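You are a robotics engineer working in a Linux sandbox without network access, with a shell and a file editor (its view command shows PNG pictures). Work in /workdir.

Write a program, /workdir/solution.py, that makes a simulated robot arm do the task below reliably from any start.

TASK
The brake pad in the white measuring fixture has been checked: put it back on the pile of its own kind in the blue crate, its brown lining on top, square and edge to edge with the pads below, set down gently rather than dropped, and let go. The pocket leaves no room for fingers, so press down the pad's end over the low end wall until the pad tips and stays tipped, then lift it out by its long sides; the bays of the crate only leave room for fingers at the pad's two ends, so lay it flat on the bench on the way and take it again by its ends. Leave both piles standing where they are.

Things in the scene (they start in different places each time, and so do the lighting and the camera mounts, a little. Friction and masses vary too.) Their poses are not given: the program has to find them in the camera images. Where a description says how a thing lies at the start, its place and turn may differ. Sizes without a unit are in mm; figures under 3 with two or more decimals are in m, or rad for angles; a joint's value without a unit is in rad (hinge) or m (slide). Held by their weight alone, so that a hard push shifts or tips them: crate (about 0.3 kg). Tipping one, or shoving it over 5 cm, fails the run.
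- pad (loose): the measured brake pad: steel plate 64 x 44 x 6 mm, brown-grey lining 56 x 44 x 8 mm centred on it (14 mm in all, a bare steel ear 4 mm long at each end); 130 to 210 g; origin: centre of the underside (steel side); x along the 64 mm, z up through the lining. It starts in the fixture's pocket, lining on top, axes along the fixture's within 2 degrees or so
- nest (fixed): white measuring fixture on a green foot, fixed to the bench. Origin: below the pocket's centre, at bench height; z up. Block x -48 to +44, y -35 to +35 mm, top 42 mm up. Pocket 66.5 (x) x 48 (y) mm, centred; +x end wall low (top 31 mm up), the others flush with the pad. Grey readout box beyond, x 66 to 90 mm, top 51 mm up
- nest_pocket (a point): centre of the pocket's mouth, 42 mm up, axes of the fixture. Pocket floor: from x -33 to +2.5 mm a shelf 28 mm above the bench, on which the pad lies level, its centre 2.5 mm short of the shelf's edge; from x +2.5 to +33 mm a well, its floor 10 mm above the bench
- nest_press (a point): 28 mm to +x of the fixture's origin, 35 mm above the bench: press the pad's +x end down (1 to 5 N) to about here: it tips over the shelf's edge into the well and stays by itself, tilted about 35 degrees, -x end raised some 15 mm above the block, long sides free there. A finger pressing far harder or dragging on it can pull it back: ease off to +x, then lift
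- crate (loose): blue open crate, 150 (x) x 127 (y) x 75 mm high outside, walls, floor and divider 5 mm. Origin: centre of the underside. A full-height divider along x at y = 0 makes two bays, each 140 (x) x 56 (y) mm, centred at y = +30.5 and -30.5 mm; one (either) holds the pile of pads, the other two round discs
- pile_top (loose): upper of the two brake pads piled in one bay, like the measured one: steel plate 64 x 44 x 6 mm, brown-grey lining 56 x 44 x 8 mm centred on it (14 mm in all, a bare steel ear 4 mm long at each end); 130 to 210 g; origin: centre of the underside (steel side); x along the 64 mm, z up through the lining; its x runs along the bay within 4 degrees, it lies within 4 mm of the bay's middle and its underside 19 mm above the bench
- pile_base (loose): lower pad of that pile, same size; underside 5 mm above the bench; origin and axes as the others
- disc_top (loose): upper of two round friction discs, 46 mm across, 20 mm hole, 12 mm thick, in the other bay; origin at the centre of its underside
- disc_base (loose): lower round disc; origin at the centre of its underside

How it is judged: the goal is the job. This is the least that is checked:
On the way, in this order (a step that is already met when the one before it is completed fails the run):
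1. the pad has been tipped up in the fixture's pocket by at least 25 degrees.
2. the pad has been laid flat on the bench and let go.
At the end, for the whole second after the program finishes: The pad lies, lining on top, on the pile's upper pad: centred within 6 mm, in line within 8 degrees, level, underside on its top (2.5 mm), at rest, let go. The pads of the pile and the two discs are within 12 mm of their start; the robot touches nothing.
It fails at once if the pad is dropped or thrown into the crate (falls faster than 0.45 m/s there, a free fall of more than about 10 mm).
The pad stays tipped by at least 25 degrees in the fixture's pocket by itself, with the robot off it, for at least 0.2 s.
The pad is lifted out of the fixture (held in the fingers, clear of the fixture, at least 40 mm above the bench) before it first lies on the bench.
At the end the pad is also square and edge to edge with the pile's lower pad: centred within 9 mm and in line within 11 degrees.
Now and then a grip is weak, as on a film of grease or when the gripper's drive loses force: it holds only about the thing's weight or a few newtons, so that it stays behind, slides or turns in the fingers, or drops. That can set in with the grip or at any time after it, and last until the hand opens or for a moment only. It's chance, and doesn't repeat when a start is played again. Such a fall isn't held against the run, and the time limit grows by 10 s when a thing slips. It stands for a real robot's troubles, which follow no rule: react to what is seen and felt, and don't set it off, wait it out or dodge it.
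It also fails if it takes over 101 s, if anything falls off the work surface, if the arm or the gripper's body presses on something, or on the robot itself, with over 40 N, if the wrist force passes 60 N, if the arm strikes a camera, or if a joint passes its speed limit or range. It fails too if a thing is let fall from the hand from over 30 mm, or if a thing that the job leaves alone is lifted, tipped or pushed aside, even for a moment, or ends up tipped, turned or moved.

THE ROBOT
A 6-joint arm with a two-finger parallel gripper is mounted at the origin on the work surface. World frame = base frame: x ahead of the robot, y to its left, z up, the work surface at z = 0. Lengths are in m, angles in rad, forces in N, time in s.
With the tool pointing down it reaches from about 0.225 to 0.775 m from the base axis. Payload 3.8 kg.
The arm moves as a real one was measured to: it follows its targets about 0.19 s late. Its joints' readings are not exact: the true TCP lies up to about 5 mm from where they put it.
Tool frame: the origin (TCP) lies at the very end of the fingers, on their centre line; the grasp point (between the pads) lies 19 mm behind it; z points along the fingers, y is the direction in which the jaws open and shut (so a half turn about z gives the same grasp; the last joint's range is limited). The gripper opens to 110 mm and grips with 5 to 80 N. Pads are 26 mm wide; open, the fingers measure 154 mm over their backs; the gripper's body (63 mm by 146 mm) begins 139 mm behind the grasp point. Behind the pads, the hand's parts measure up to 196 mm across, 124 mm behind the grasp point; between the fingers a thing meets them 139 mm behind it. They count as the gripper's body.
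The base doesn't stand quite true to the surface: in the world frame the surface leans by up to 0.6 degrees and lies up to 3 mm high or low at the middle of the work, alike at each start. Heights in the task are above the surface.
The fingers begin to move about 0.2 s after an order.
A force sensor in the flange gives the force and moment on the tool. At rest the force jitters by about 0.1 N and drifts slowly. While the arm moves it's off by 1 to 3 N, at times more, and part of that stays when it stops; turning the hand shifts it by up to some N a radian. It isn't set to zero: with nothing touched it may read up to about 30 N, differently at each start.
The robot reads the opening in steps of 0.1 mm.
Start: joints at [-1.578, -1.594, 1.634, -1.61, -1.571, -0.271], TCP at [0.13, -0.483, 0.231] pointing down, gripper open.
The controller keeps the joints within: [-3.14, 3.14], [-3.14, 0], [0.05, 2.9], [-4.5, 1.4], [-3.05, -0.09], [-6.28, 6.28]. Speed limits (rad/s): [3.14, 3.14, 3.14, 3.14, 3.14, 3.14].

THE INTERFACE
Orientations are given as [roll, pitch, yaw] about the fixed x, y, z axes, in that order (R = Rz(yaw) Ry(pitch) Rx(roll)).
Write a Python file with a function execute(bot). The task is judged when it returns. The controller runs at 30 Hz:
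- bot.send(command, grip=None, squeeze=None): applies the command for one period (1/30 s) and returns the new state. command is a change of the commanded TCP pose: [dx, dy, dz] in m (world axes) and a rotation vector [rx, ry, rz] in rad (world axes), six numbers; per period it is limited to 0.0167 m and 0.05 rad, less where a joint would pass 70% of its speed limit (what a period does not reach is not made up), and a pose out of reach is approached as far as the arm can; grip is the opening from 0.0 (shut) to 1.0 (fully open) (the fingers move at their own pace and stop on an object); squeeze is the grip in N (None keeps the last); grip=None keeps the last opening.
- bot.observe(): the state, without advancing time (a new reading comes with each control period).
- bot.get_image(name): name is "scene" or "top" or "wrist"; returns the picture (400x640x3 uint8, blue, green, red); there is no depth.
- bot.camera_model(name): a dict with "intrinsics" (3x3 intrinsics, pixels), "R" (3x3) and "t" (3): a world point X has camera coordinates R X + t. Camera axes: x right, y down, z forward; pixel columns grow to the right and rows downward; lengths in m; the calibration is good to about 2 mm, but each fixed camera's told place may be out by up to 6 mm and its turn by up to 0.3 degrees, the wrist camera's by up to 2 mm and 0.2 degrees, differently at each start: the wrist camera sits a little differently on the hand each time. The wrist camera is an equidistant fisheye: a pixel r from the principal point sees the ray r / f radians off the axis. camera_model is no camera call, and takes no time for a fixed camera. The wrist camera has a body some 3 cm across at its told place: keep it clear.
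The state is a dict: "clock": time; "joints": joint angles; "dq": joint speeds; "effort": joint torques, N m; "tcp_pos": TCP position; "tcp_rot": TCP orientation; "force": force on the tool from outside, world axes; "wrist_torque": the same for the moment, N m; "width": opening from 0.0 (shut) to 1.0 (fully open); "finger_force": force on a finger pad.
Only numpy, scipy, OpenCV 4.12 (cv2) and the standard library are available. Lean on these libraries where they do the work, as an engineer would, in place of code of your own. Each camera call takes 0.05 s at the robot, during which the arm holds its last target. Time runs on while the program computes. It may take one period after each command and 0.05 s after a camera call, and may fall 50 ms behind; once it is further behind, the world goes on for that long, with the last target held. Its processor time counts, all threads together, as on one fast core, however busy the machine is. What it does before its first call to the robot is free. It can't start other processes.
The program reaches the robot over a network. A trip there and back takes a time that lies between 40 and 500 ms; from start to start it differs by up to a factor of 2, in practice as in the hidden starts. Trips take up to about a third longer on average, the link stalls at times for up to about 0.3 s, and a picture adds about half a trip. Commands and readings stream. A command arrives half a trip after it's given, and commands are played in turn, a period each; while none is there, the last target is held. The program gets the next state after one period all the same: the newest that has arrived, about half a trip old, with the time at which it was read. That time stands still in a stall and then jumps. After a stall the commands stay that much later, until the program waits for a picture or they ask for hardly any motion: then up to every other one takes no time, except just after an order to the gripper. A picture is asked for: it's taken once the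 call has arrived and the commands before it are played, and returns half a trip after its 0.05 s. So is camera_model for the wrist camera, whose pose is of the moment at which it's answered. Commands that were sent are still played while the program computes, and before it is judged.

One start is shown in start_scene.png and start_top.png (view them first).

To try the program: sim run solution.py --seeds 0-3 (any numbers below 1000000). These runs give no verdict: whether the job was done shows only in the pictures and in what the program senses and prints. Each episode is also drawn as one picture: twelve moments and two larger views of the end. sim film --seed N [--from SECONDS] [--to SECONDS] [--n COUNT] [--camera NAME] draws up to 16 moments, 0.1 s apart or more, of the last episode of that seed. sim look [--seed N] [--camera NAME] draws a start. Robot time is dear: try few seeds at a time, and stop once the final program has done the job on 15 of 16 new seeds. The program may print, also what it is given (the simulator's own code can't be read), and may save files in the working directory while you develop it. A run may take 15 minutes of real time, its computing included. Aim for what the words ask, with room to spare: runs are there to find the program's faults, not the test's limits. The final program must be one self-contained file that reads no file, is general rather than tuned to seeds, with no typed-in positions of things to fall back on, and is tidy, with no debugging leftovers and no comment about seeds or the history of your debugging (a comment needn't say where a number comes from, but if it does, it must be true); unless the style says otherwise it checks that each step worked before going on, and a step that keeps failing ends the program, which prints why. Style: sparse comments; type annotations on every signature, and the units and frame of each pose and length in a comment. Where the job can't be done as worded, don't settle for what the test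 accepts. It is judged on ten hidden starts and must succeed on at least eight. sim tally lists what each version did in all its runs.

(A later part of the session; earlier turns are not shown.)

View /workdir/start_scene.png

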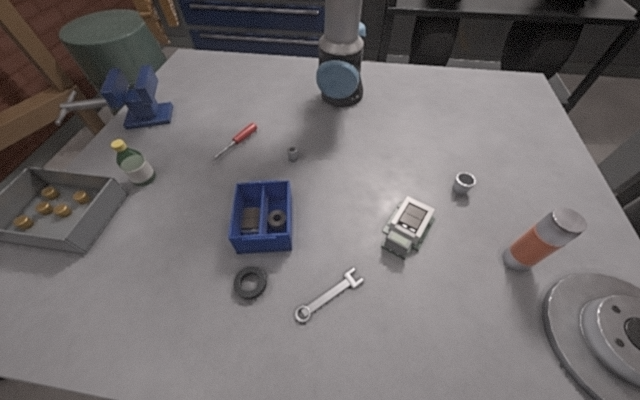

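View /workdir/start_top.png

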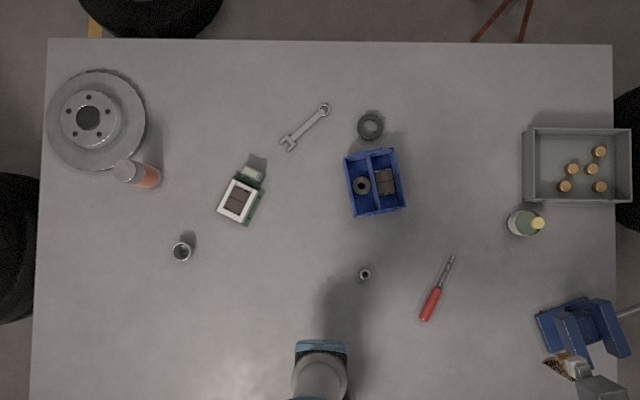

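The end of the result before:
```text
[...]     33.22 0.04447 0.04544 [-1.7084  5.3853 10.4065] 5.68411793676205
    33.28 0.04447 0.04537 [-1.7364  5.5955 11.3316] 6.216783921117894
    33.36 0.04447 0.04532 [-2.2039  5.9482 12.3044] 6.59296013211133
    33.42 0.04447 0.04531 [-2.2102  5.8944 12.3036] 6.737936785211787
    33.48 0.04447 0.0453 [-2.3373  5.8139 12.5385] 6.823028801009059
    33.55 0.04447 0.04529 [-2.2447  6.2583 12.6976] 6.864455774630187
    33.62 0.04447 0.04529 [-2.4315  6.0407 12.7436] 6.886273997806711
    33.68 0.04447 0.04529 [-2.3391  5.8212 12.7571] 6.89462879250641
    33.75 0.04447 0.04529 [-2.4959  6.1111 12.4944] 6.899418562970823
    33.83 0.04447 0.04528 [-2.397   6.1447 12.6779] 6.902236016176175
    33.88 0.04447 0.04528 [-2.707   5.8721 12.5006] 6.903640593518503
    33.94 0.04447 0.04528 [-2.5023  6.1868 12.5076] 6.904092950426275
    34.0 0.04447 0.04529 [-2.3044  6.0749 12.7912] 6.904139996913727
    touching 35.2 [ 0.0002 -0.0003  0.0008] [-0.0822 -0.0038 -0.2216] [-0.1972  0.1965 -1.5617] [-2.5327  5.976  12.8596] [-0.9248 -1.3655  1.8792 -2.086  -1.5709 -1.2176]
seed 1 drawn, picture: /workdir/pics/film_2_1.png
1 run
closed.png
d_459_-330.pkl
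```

```bash
cd /workdir; python3 -c "
import cv2,numpy as np,pickle
D=pickle.load(open('data/d_459_-330.pkl','rb'))
a=[s['im'] for s in D['shots']][1:]
cv2.imwrite('m.png',np.vstack([np.hstack(a[i:i+3]) for i in (0,3,6)]))
cv2.imwrite('m2.png',np.hstack([cv2.resize(a[i][80:400,180:460],None,fx=3,fy=3,interpolation=cv2.INTER_CUBIC) for i in (4,2)]))
"
```

View /workdir/m.png

View /workdir/m2.png

View /workdir/pics/film_2_1.png

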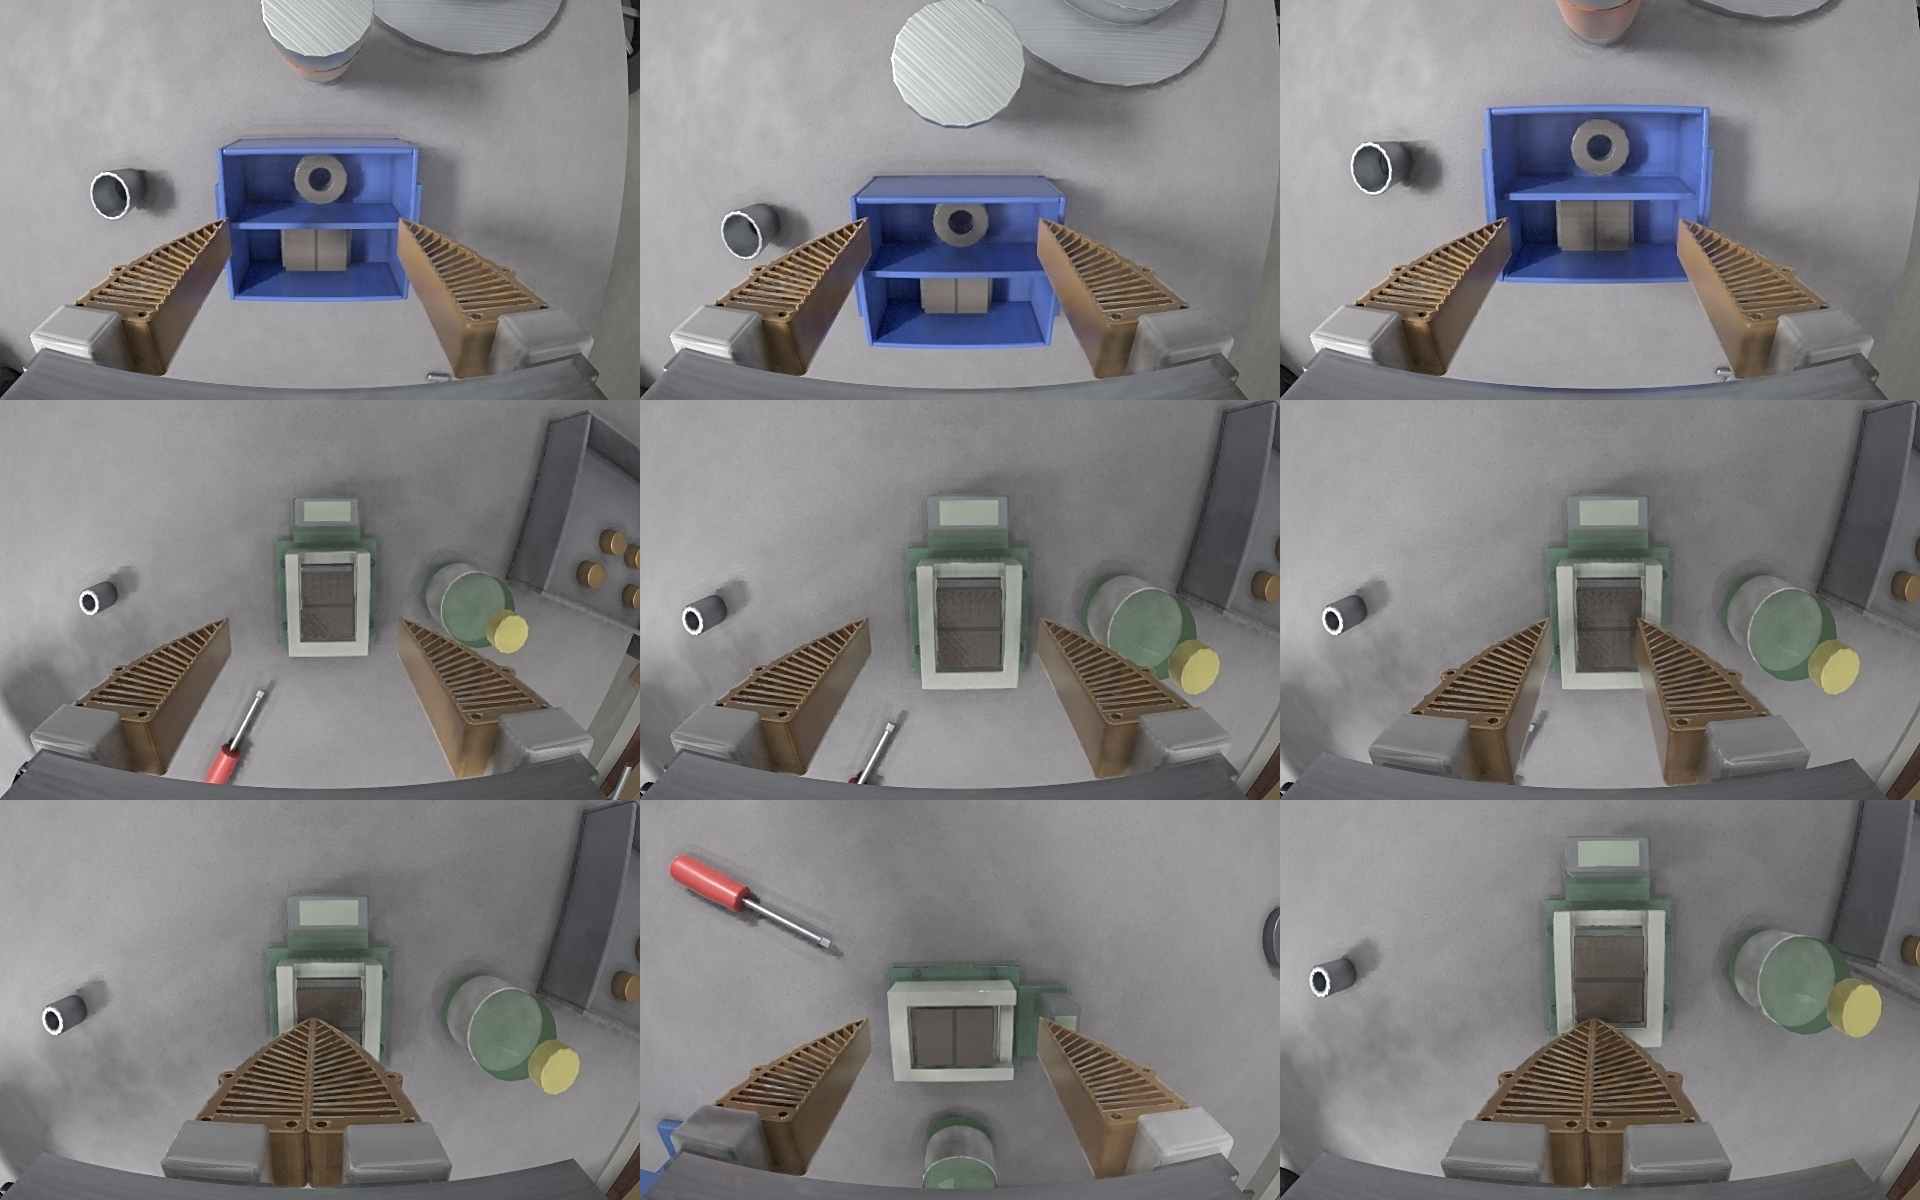

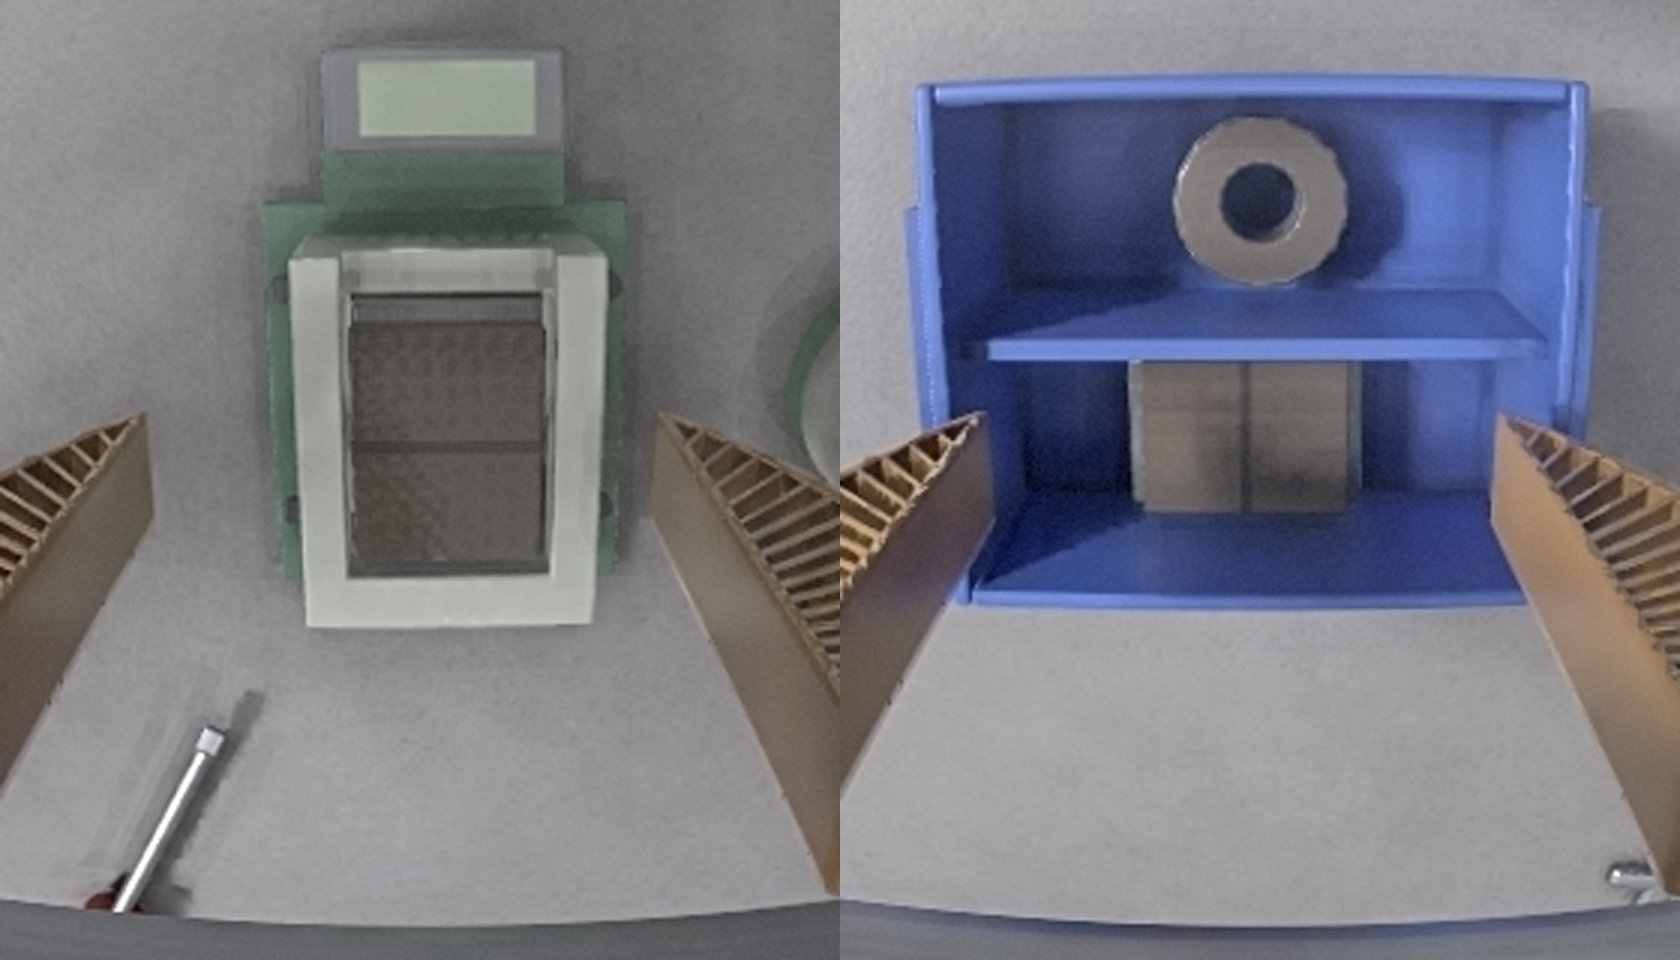

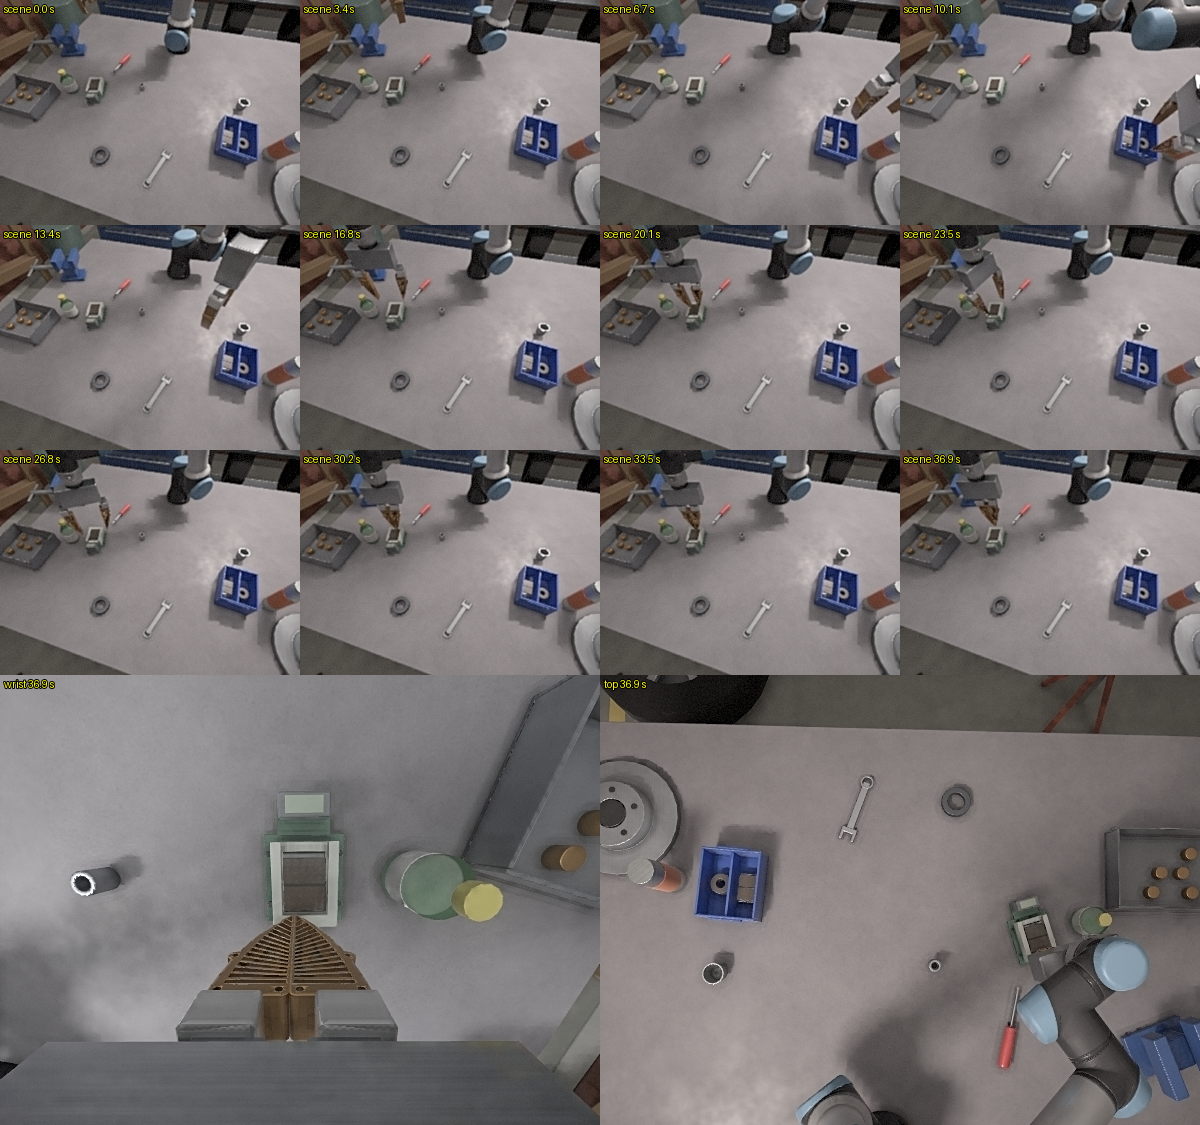

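```bash
cd /workdir; cat > dev/t1.py <<'E'
import cv2,numpy as np,pickle
from scipy.spatial.transform import Rotation as Rot
D=pickle.load(open('data/d_459_-330.pkl','rb'))
def proj(cam,P):
    X=P@cam['R'].T+cam['t']; r=np.hypot(X[:,0],X[:,1]); th=np.arctan2(r,X[:,2]); K=cam['intrinsics']
    return X[:,:2]*(th/r)[:,None]*K[0,0]+K[:2,2]
out=[]
for i in (0,5,6,7):
    s=D['shots'][i]; st=s['st']; R=Rot.from_euler('xyz',st['tcp_rot']); w=st['width']*0.055
    P=np.array([[x,sg*w,z] for sg in(-1,1) for x in(-.013,.013) for z in (0,-.01,-.02,-.04,-.06)])
    uv=proj(s['cam'],R.apply(P)+st['tcp_pos']); print(w,uv[::5])
    k=6; im=cv2.resize(s['im'][200:290,190:440],None,fx=k,fy=k,interpolation=cv2.INTER_CUBIC)
    for u in uv: cv2.circle(im,tuple(np.int32((u-[190,200]+.5)*k)),2,(0,0,255),-1)
    out.append(im)
cv2.imwrite('m.png',np.vstack(out[:1]+out[2:]))
def ray(cam,u,v,fish):
    K=cam['intrinsics']; d=np.array([(u-K[0,2])/K[0,0],(v-K[1,2])/K[1,1],1])
    if fish: t=np.hypot(*d[:2]); d=np.r_[d[:2]/t*np.sin(t),np.cos(t)]
    return -cam['R'].T@cam['t'],cam['R'].T@d/np.linalg.norm(d)
def tri(*rs):
    A=sum(np.eye(3)-np.outer(d,d) for c,d in rs); b=sum((np.eye(3)-np.outer(d,d))@c for c,d in rs); return np.linalg.solve(A,b)
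print('can',tri(ray(D['topcam'],97,176,0),ray(D['shots'][2]['cam'],318,62,1)))
print('bottle',tri(ray(D['topcam'],512,217,0),ray(D['shots'][5]['cam'],560,270,1)))
print('socket',tri(ray(D['topcam'],161,266,0),ray(D['shots'][2]['cam'],105,233,1)))
print('socket2',tri(ray(D['topcam'],359,259,0),ray(D['shots'][5]['cam'],55,221,1)))
E
python3 dev/t1.py
```

View /workdir/m.png

```text
0.054995022624434384 [[400.6464095  214.1311198 ]
 [398.03871969 251.20315768]
 [230.91262249 214.04779558]
 [233.86910491 250.95146953]]
0.054995022624434384 [[400.64938373 214.13067602]
 [398.04102462 251.20272972]
 [230.91399745 214.04592887]
 [233.87008393 250.94996395]]
0.027497511312217192 [[358.56801011 214.36634587]
 [357.31654517 251.85485622]
 [272.53198794 214.32274432]
 [274.17914392 251.7232114 ]]
0.0002528506787330317 [[315.86088157 214.43482141]
 [316.05283186 252.03412509]
 [315.06609253 214.43440094]
 [315.28507019 252.03288556]]
can [0.57564922 0.47469966 0.1737925 ]
bottle [ 0.50080899 -0.44008494  0.14639729]
socket [0.37463503 0.36899943 0.0466032 ]
socket2 [ 0.39000229 -0.10668219  0.03071677]
```

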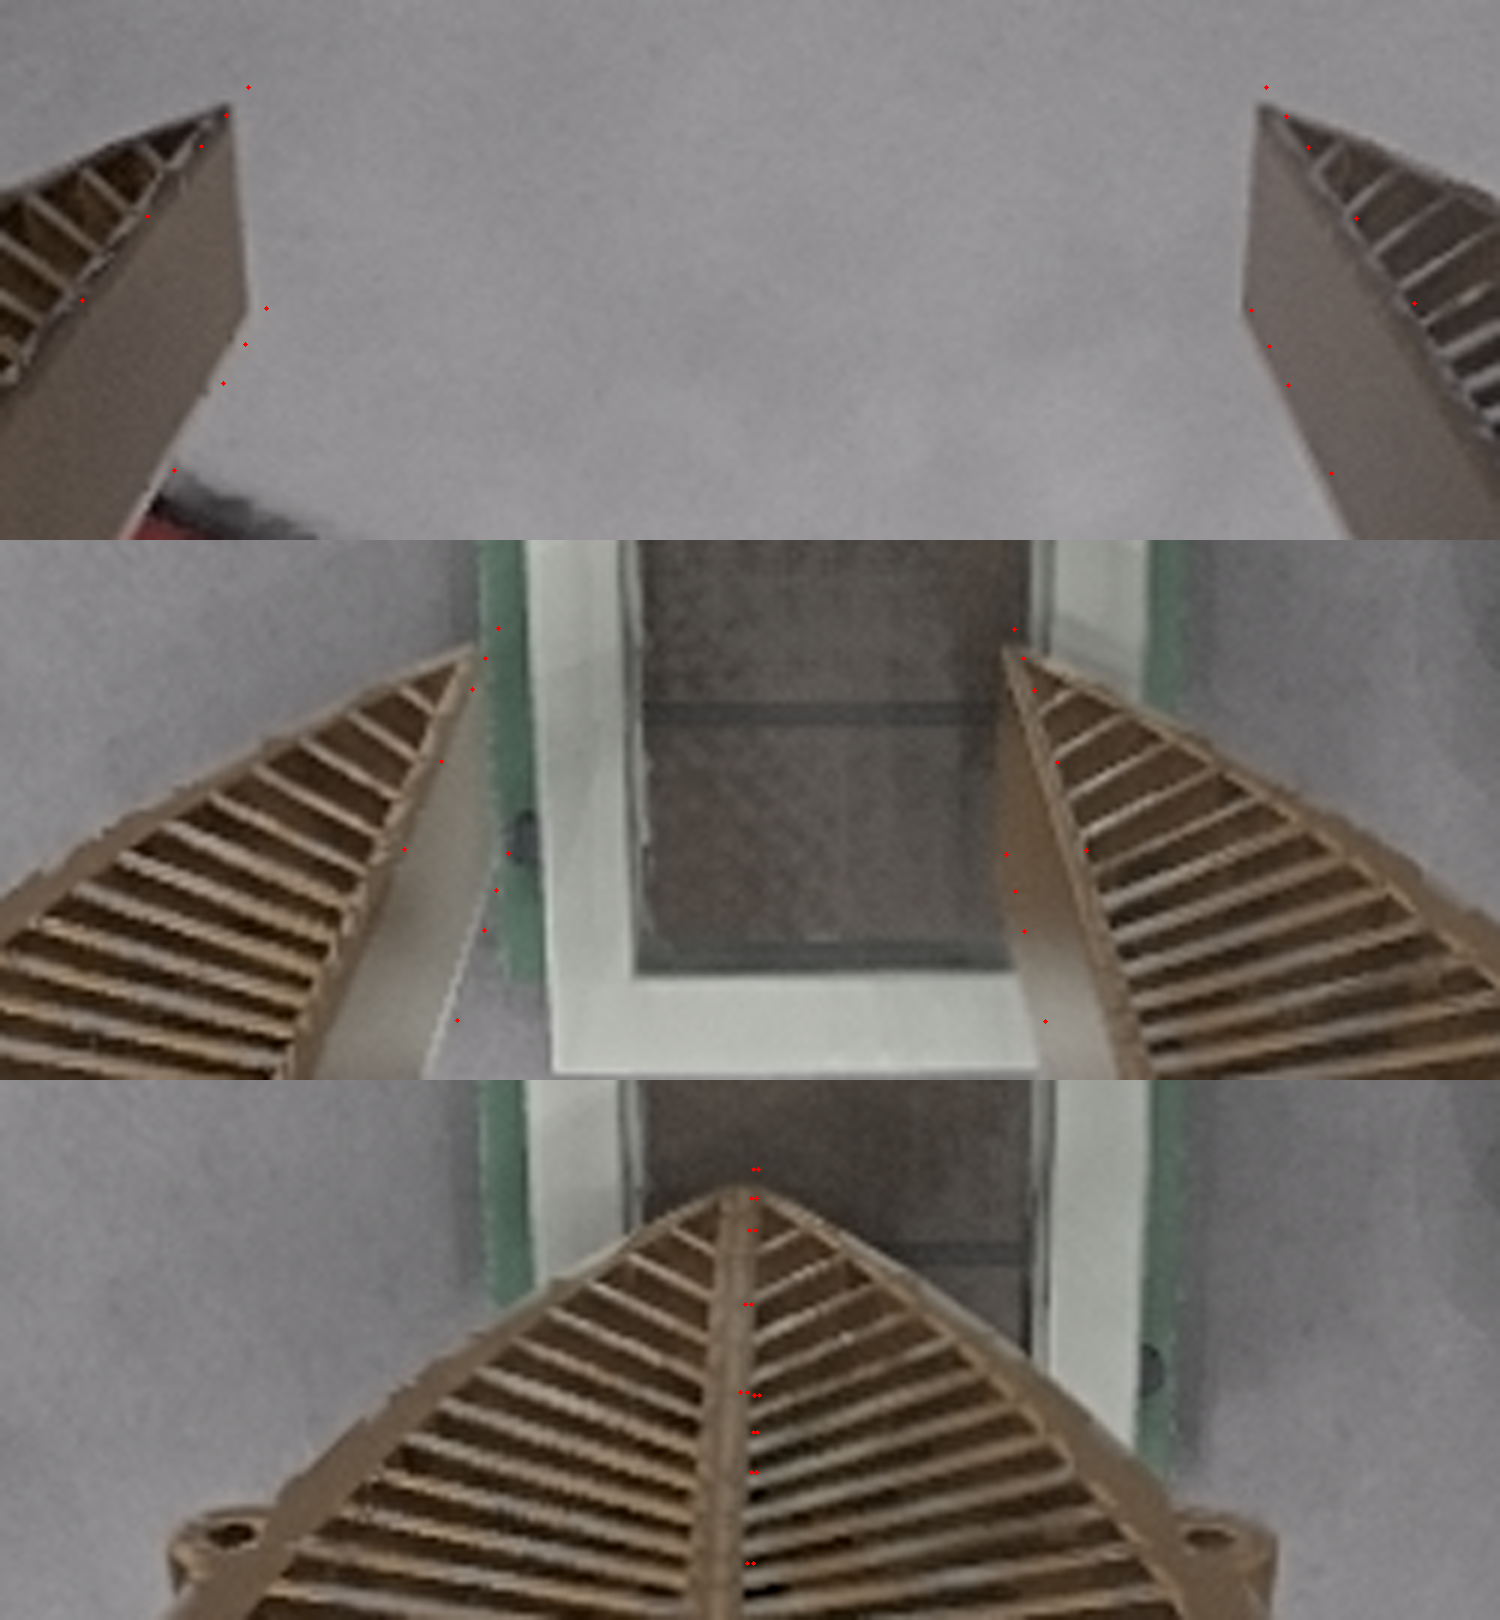

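```bash
cd /workdir; cat > dev/vis.py <<'E'
from __future__ import annotations
import cv2, numpy as np
from dataclasses import dataclass
from scipy.optimize import differential_evolution
from scipy.spatial.transform import Rotation
Array=np.ndarray
MM=1e-3
def pose(xyz=(0,0,0),yaw=0.0,pitch=0.0,roll=0.0):
    T=np.eye(4); T[:3,:3]=Rotation.from_euler('xyz',[roll,pitch,yaw]).as_matrix(); T[:3,3]=xyz; return T
def extr(cam):
    T=np.eye(4); T[:3,:3]=cam['R']; T[:3,3]=cam['t']; return T
FLAT_K=np.array([[450.,0,450],[0,450,280],[0,0,1]])
class View:
    def __init__(s,image,K,T):
        s.image=image; s.K=K; s.T=T; s.P=K@T[:3]; s.eye=np.linalg.inv(T)[:3,3]
        b,g,r=cv2.split(np.log(cv2.GaussianBlur(image.astype(np.float32),(0,0),0.7)+10))
        s.features=cv2.merge([(b+g+r)/3,cv2.GaussianBlur(r-b,(0,0),0.8),cv2.GaussianBlur(g-(r+b)/2,(0,0),0.8)])
    def project(s,T,pts):
        h=(s.P@T).astype(np.float32)@np.c_[pts,np.ones(len(pts))].T.astype(np.float32)
        return h[...,0,:]/h[...,2,:],h[...,1,:]/h[...,2,:]
    def sample(s,T,pts):
        u,v=s.project(T,pts)
        return cv2.remap(s.features,u,v,cv2.INTER_LINEAR,borderMode=cv2.BORDER_REPLICATE)
def wrist(shot):
    m=cv2.fisheye.initUndistortRectifyMap(shot['cam']['intrinsics'],np.zeros(4),np.eye(3),FLAT_K,(900,560),cv2.CV_16SC2)
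    return View(cv2.remap(shot['im'],*m,cv2.INTER_CUBIC,borderMode=cv2.BORDER_REPLICATE),FLAT_K,extr(shot['cam']))
def edge(a,b,out,gain,n=8,reach=(0.7,2.0),signed=True,at=0.0):
    rows=[]
    for u in (np.arange(n)+.5)/n:
        p=np.array(a)*(1-u)+np.array(b)*u
        for d in reach:
            rows.append(np.r_[(p-d*np.array(out)*(1-at))*MM,(p+d*np.array(out))*MM,gain,signed])
    return np.array(rows)
def responses(view,T,probes):
    n=len(probes); f=view.sample(T,np.vstack([probes[:,:3],probes[:,3:6]]))
    d=(f[:,:n]-f[:,n:])*probes[:,6:9].astype(np.float32)
    r=np.where(probes[:,9]>0,d[...,0]+d[...,1]+d[...,2],np.sqrt(d[...,0]**2+d[...,1]**2+d[...,2]**2))
    return r/(1+np.abs(r))
def fit(view,probes,prior,span,iters=40,pop=100):
    span=np.array(span,float)*[MM,MM,MM,np.pi/180,np.pi/180,np.pi/180]; free=np.flatnonzero(span)
    def poses(x):
        d=np.zeros((x.shape[1],6)); d[:,free]=x.T*span[free]
        T=np.tile(np.eye(4),(len(d),1,1)); T[:,:3,3]=d[:,:3]; T[:,:3,:3]=Rotation.from_euler('xyz',d[:,3:]).as_matrix()
        return prior@T
    r=differential_evolution(lambda x:-responses(view,poses(x),probes).mean(1),[(-1,1)]*len(free),popsize=pop//len(free),maxiter=iters,tol=1e-4,polish=False,vectorized=True,updating='deferred',seed=0,recombination=0.9,mutation=(0.4,0.9))
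    return poses(r.x[:,None])[0],-r.fun
X,Y,Z=np.eye(3)
BRIGHT=(4,0,0)
def nest_probes(reach):
    e=[edge((-48,-33,42),(-48,33,42),-X,BRIGHT,10,reach),edge((-33.25,-22,42),(-33.25,22,42),X,(2,0,0),6,reach)]
    for s in (1,-1):
        e+=[edge((-46,35*s,42),(42,35*s,42),s*Y,BRIGHT,12,reach),edge((-31,24*s,42),(28,24*s,42),-s*Y,(2,0,0),8,reach),edge((44,26*s,42),(44,33*s,42),X,BRIGHT,2,reach)]
    return np.vstack(e)
def finger_probes():
    e=[]
    for s in (1,-1):
        e+=[edge((-10,55*s,0),(11,55*s,0),-s*Y+0.0*Z,(5,10,0),8,(0.6,1.5),False),edge((13,55*s,-2),(13,55*s,-30),X,(5,10,0),8,(1.0,2.5),False)]
    return np.vstack(e)
def draw(view,T,probes,k=3,half=110):
    u,v=view.project(T,(probes[:,:3]+probes[:,3:6])/2); c=np.int32([u.mean(),v.mean()]); 
    im=cv2.warpAffine(view.image,np.array([[k,0,-k*(c[0]-half)],[0,k,-k*(c[1]-half)]],float),(2*half*k,2*half*k),flags=cv2.INTER_CUBIC)
    for a,b in zip(u,v): cv2.circle(im,(int(round(k*(a-c[0]+half))),int(round(k*(b-c[1]+half)))),1,(0,0,255),-1)
    return im
def show(T): return np.r_[T[:3,3]*1000,np.degrees(Rotation.from_matrix(T[:3,:3]).as_euler('xyz'))].round(2)
E
cat > dev/t2.py <<'E'
import sys; sys.path.insert(0,'dev')
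from vis import *
import pickle,time
np.set_printoptions(suppress=True); cv2.setNumThreads(1)
D=pickle.load(open('data/d_459_-330.pkl','rb'))
top=View(D['top'],D['topcam']['intrinsics'],extr(D['topcam']))
t=time.process_time();N,s=fit(top,nest_probes((3,6)),pose((*D['nest'][:2],0),D['nest'][2]),(20,20,0,0,0,30));print(show(N),s,time.process_time()-t)
o=[]
for sh in D['shots']:
    v=wrist(sh); H=pose(sh['st']['tcp_pos'],*sh['st']['tcp_rot'][::-1])
    if sh['st']['width']>.9:
        F,s=fit(v,finger_probes(),H,(4,4,4,0,0,0)); print(sh['tag'],'finger',show(np.linalg.inv(H)@F),s)
        if sh['tag']=='start': o.append(draw(v,F,finger_probes(),2,165))
    if sh['tag'] in('nest_hi','nest_lo','nest_90','touch','touching'):
        t=time.process_time();T,s=fit(v,nest_probes((2,5)),N,(14,14,8,0,0,6),20)
        T,s=fit(v,nest_probes((.6,1.2)),T,(2,2,5,0,0,2),25,60);print(sh['tag'],show(T),s,time.process_time()-t); o.append(draw(v,T,nest_probes((1,))))
cv2.imwrite('m.png',np.vstack([np.hstack(o[:3]),np.hstack(o[3:6])]))
E
OMP_NUM_THREADS=1 python3 dev/t2.py
```

View /workdir/m.png

```text
[ 461.54 -330.46    0.      0.      0.     17.28] 0.6479933857917786 0.030601888999999938
start finger [-0.5   1.47 -2.36  0.    0.   -0.  ] 0.6495083570480347
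crate finger [ 0.82  1.6  -0.86 -0.    0.   -0.  ] 0.7931480407714844
bay finger [ 1.75  1.43 -0.05  0.    0.   -0.  ] 0.827173113822937
bay finger [ 1.89  1.44 -0.19  0.    0.    0.  ] 0.8270885944366455
nest_hi finger [-0.45  1.23 -2.83 -0.    0.    0.  ] 0.5810881853103638
nest_hi [ 460.91 -339.73    3.74    0.      0.     17.4 ] 0.5302101969718933 0.051750753999999954
nest_lo finger [-0.66  1.34 -2.22 -0.    0.   -0.  ] 0.5934027433395386
nest_lo [ 460.71 -339.87    2.89    0.      0.     17.24] 0.5217854380607605 0.07530808299999991
nest_90 finger [-0.96  1.37 -2.18 -0.    0.    0.  ] 0.570167064666748
nest_90 [ 462.03 -342.45    4.36    0.      0.     17.64] 0.49448832869529724 0.08487046200000004
touch [ 460.73 -339.37    3.16    0.      0.     17.03] 0.43982163071632385 0.08239779599999997
touching [ 461.41 -339.54    2.67    0.      0.     17.78] 0.4552501142024994 0.07011406399999998
```

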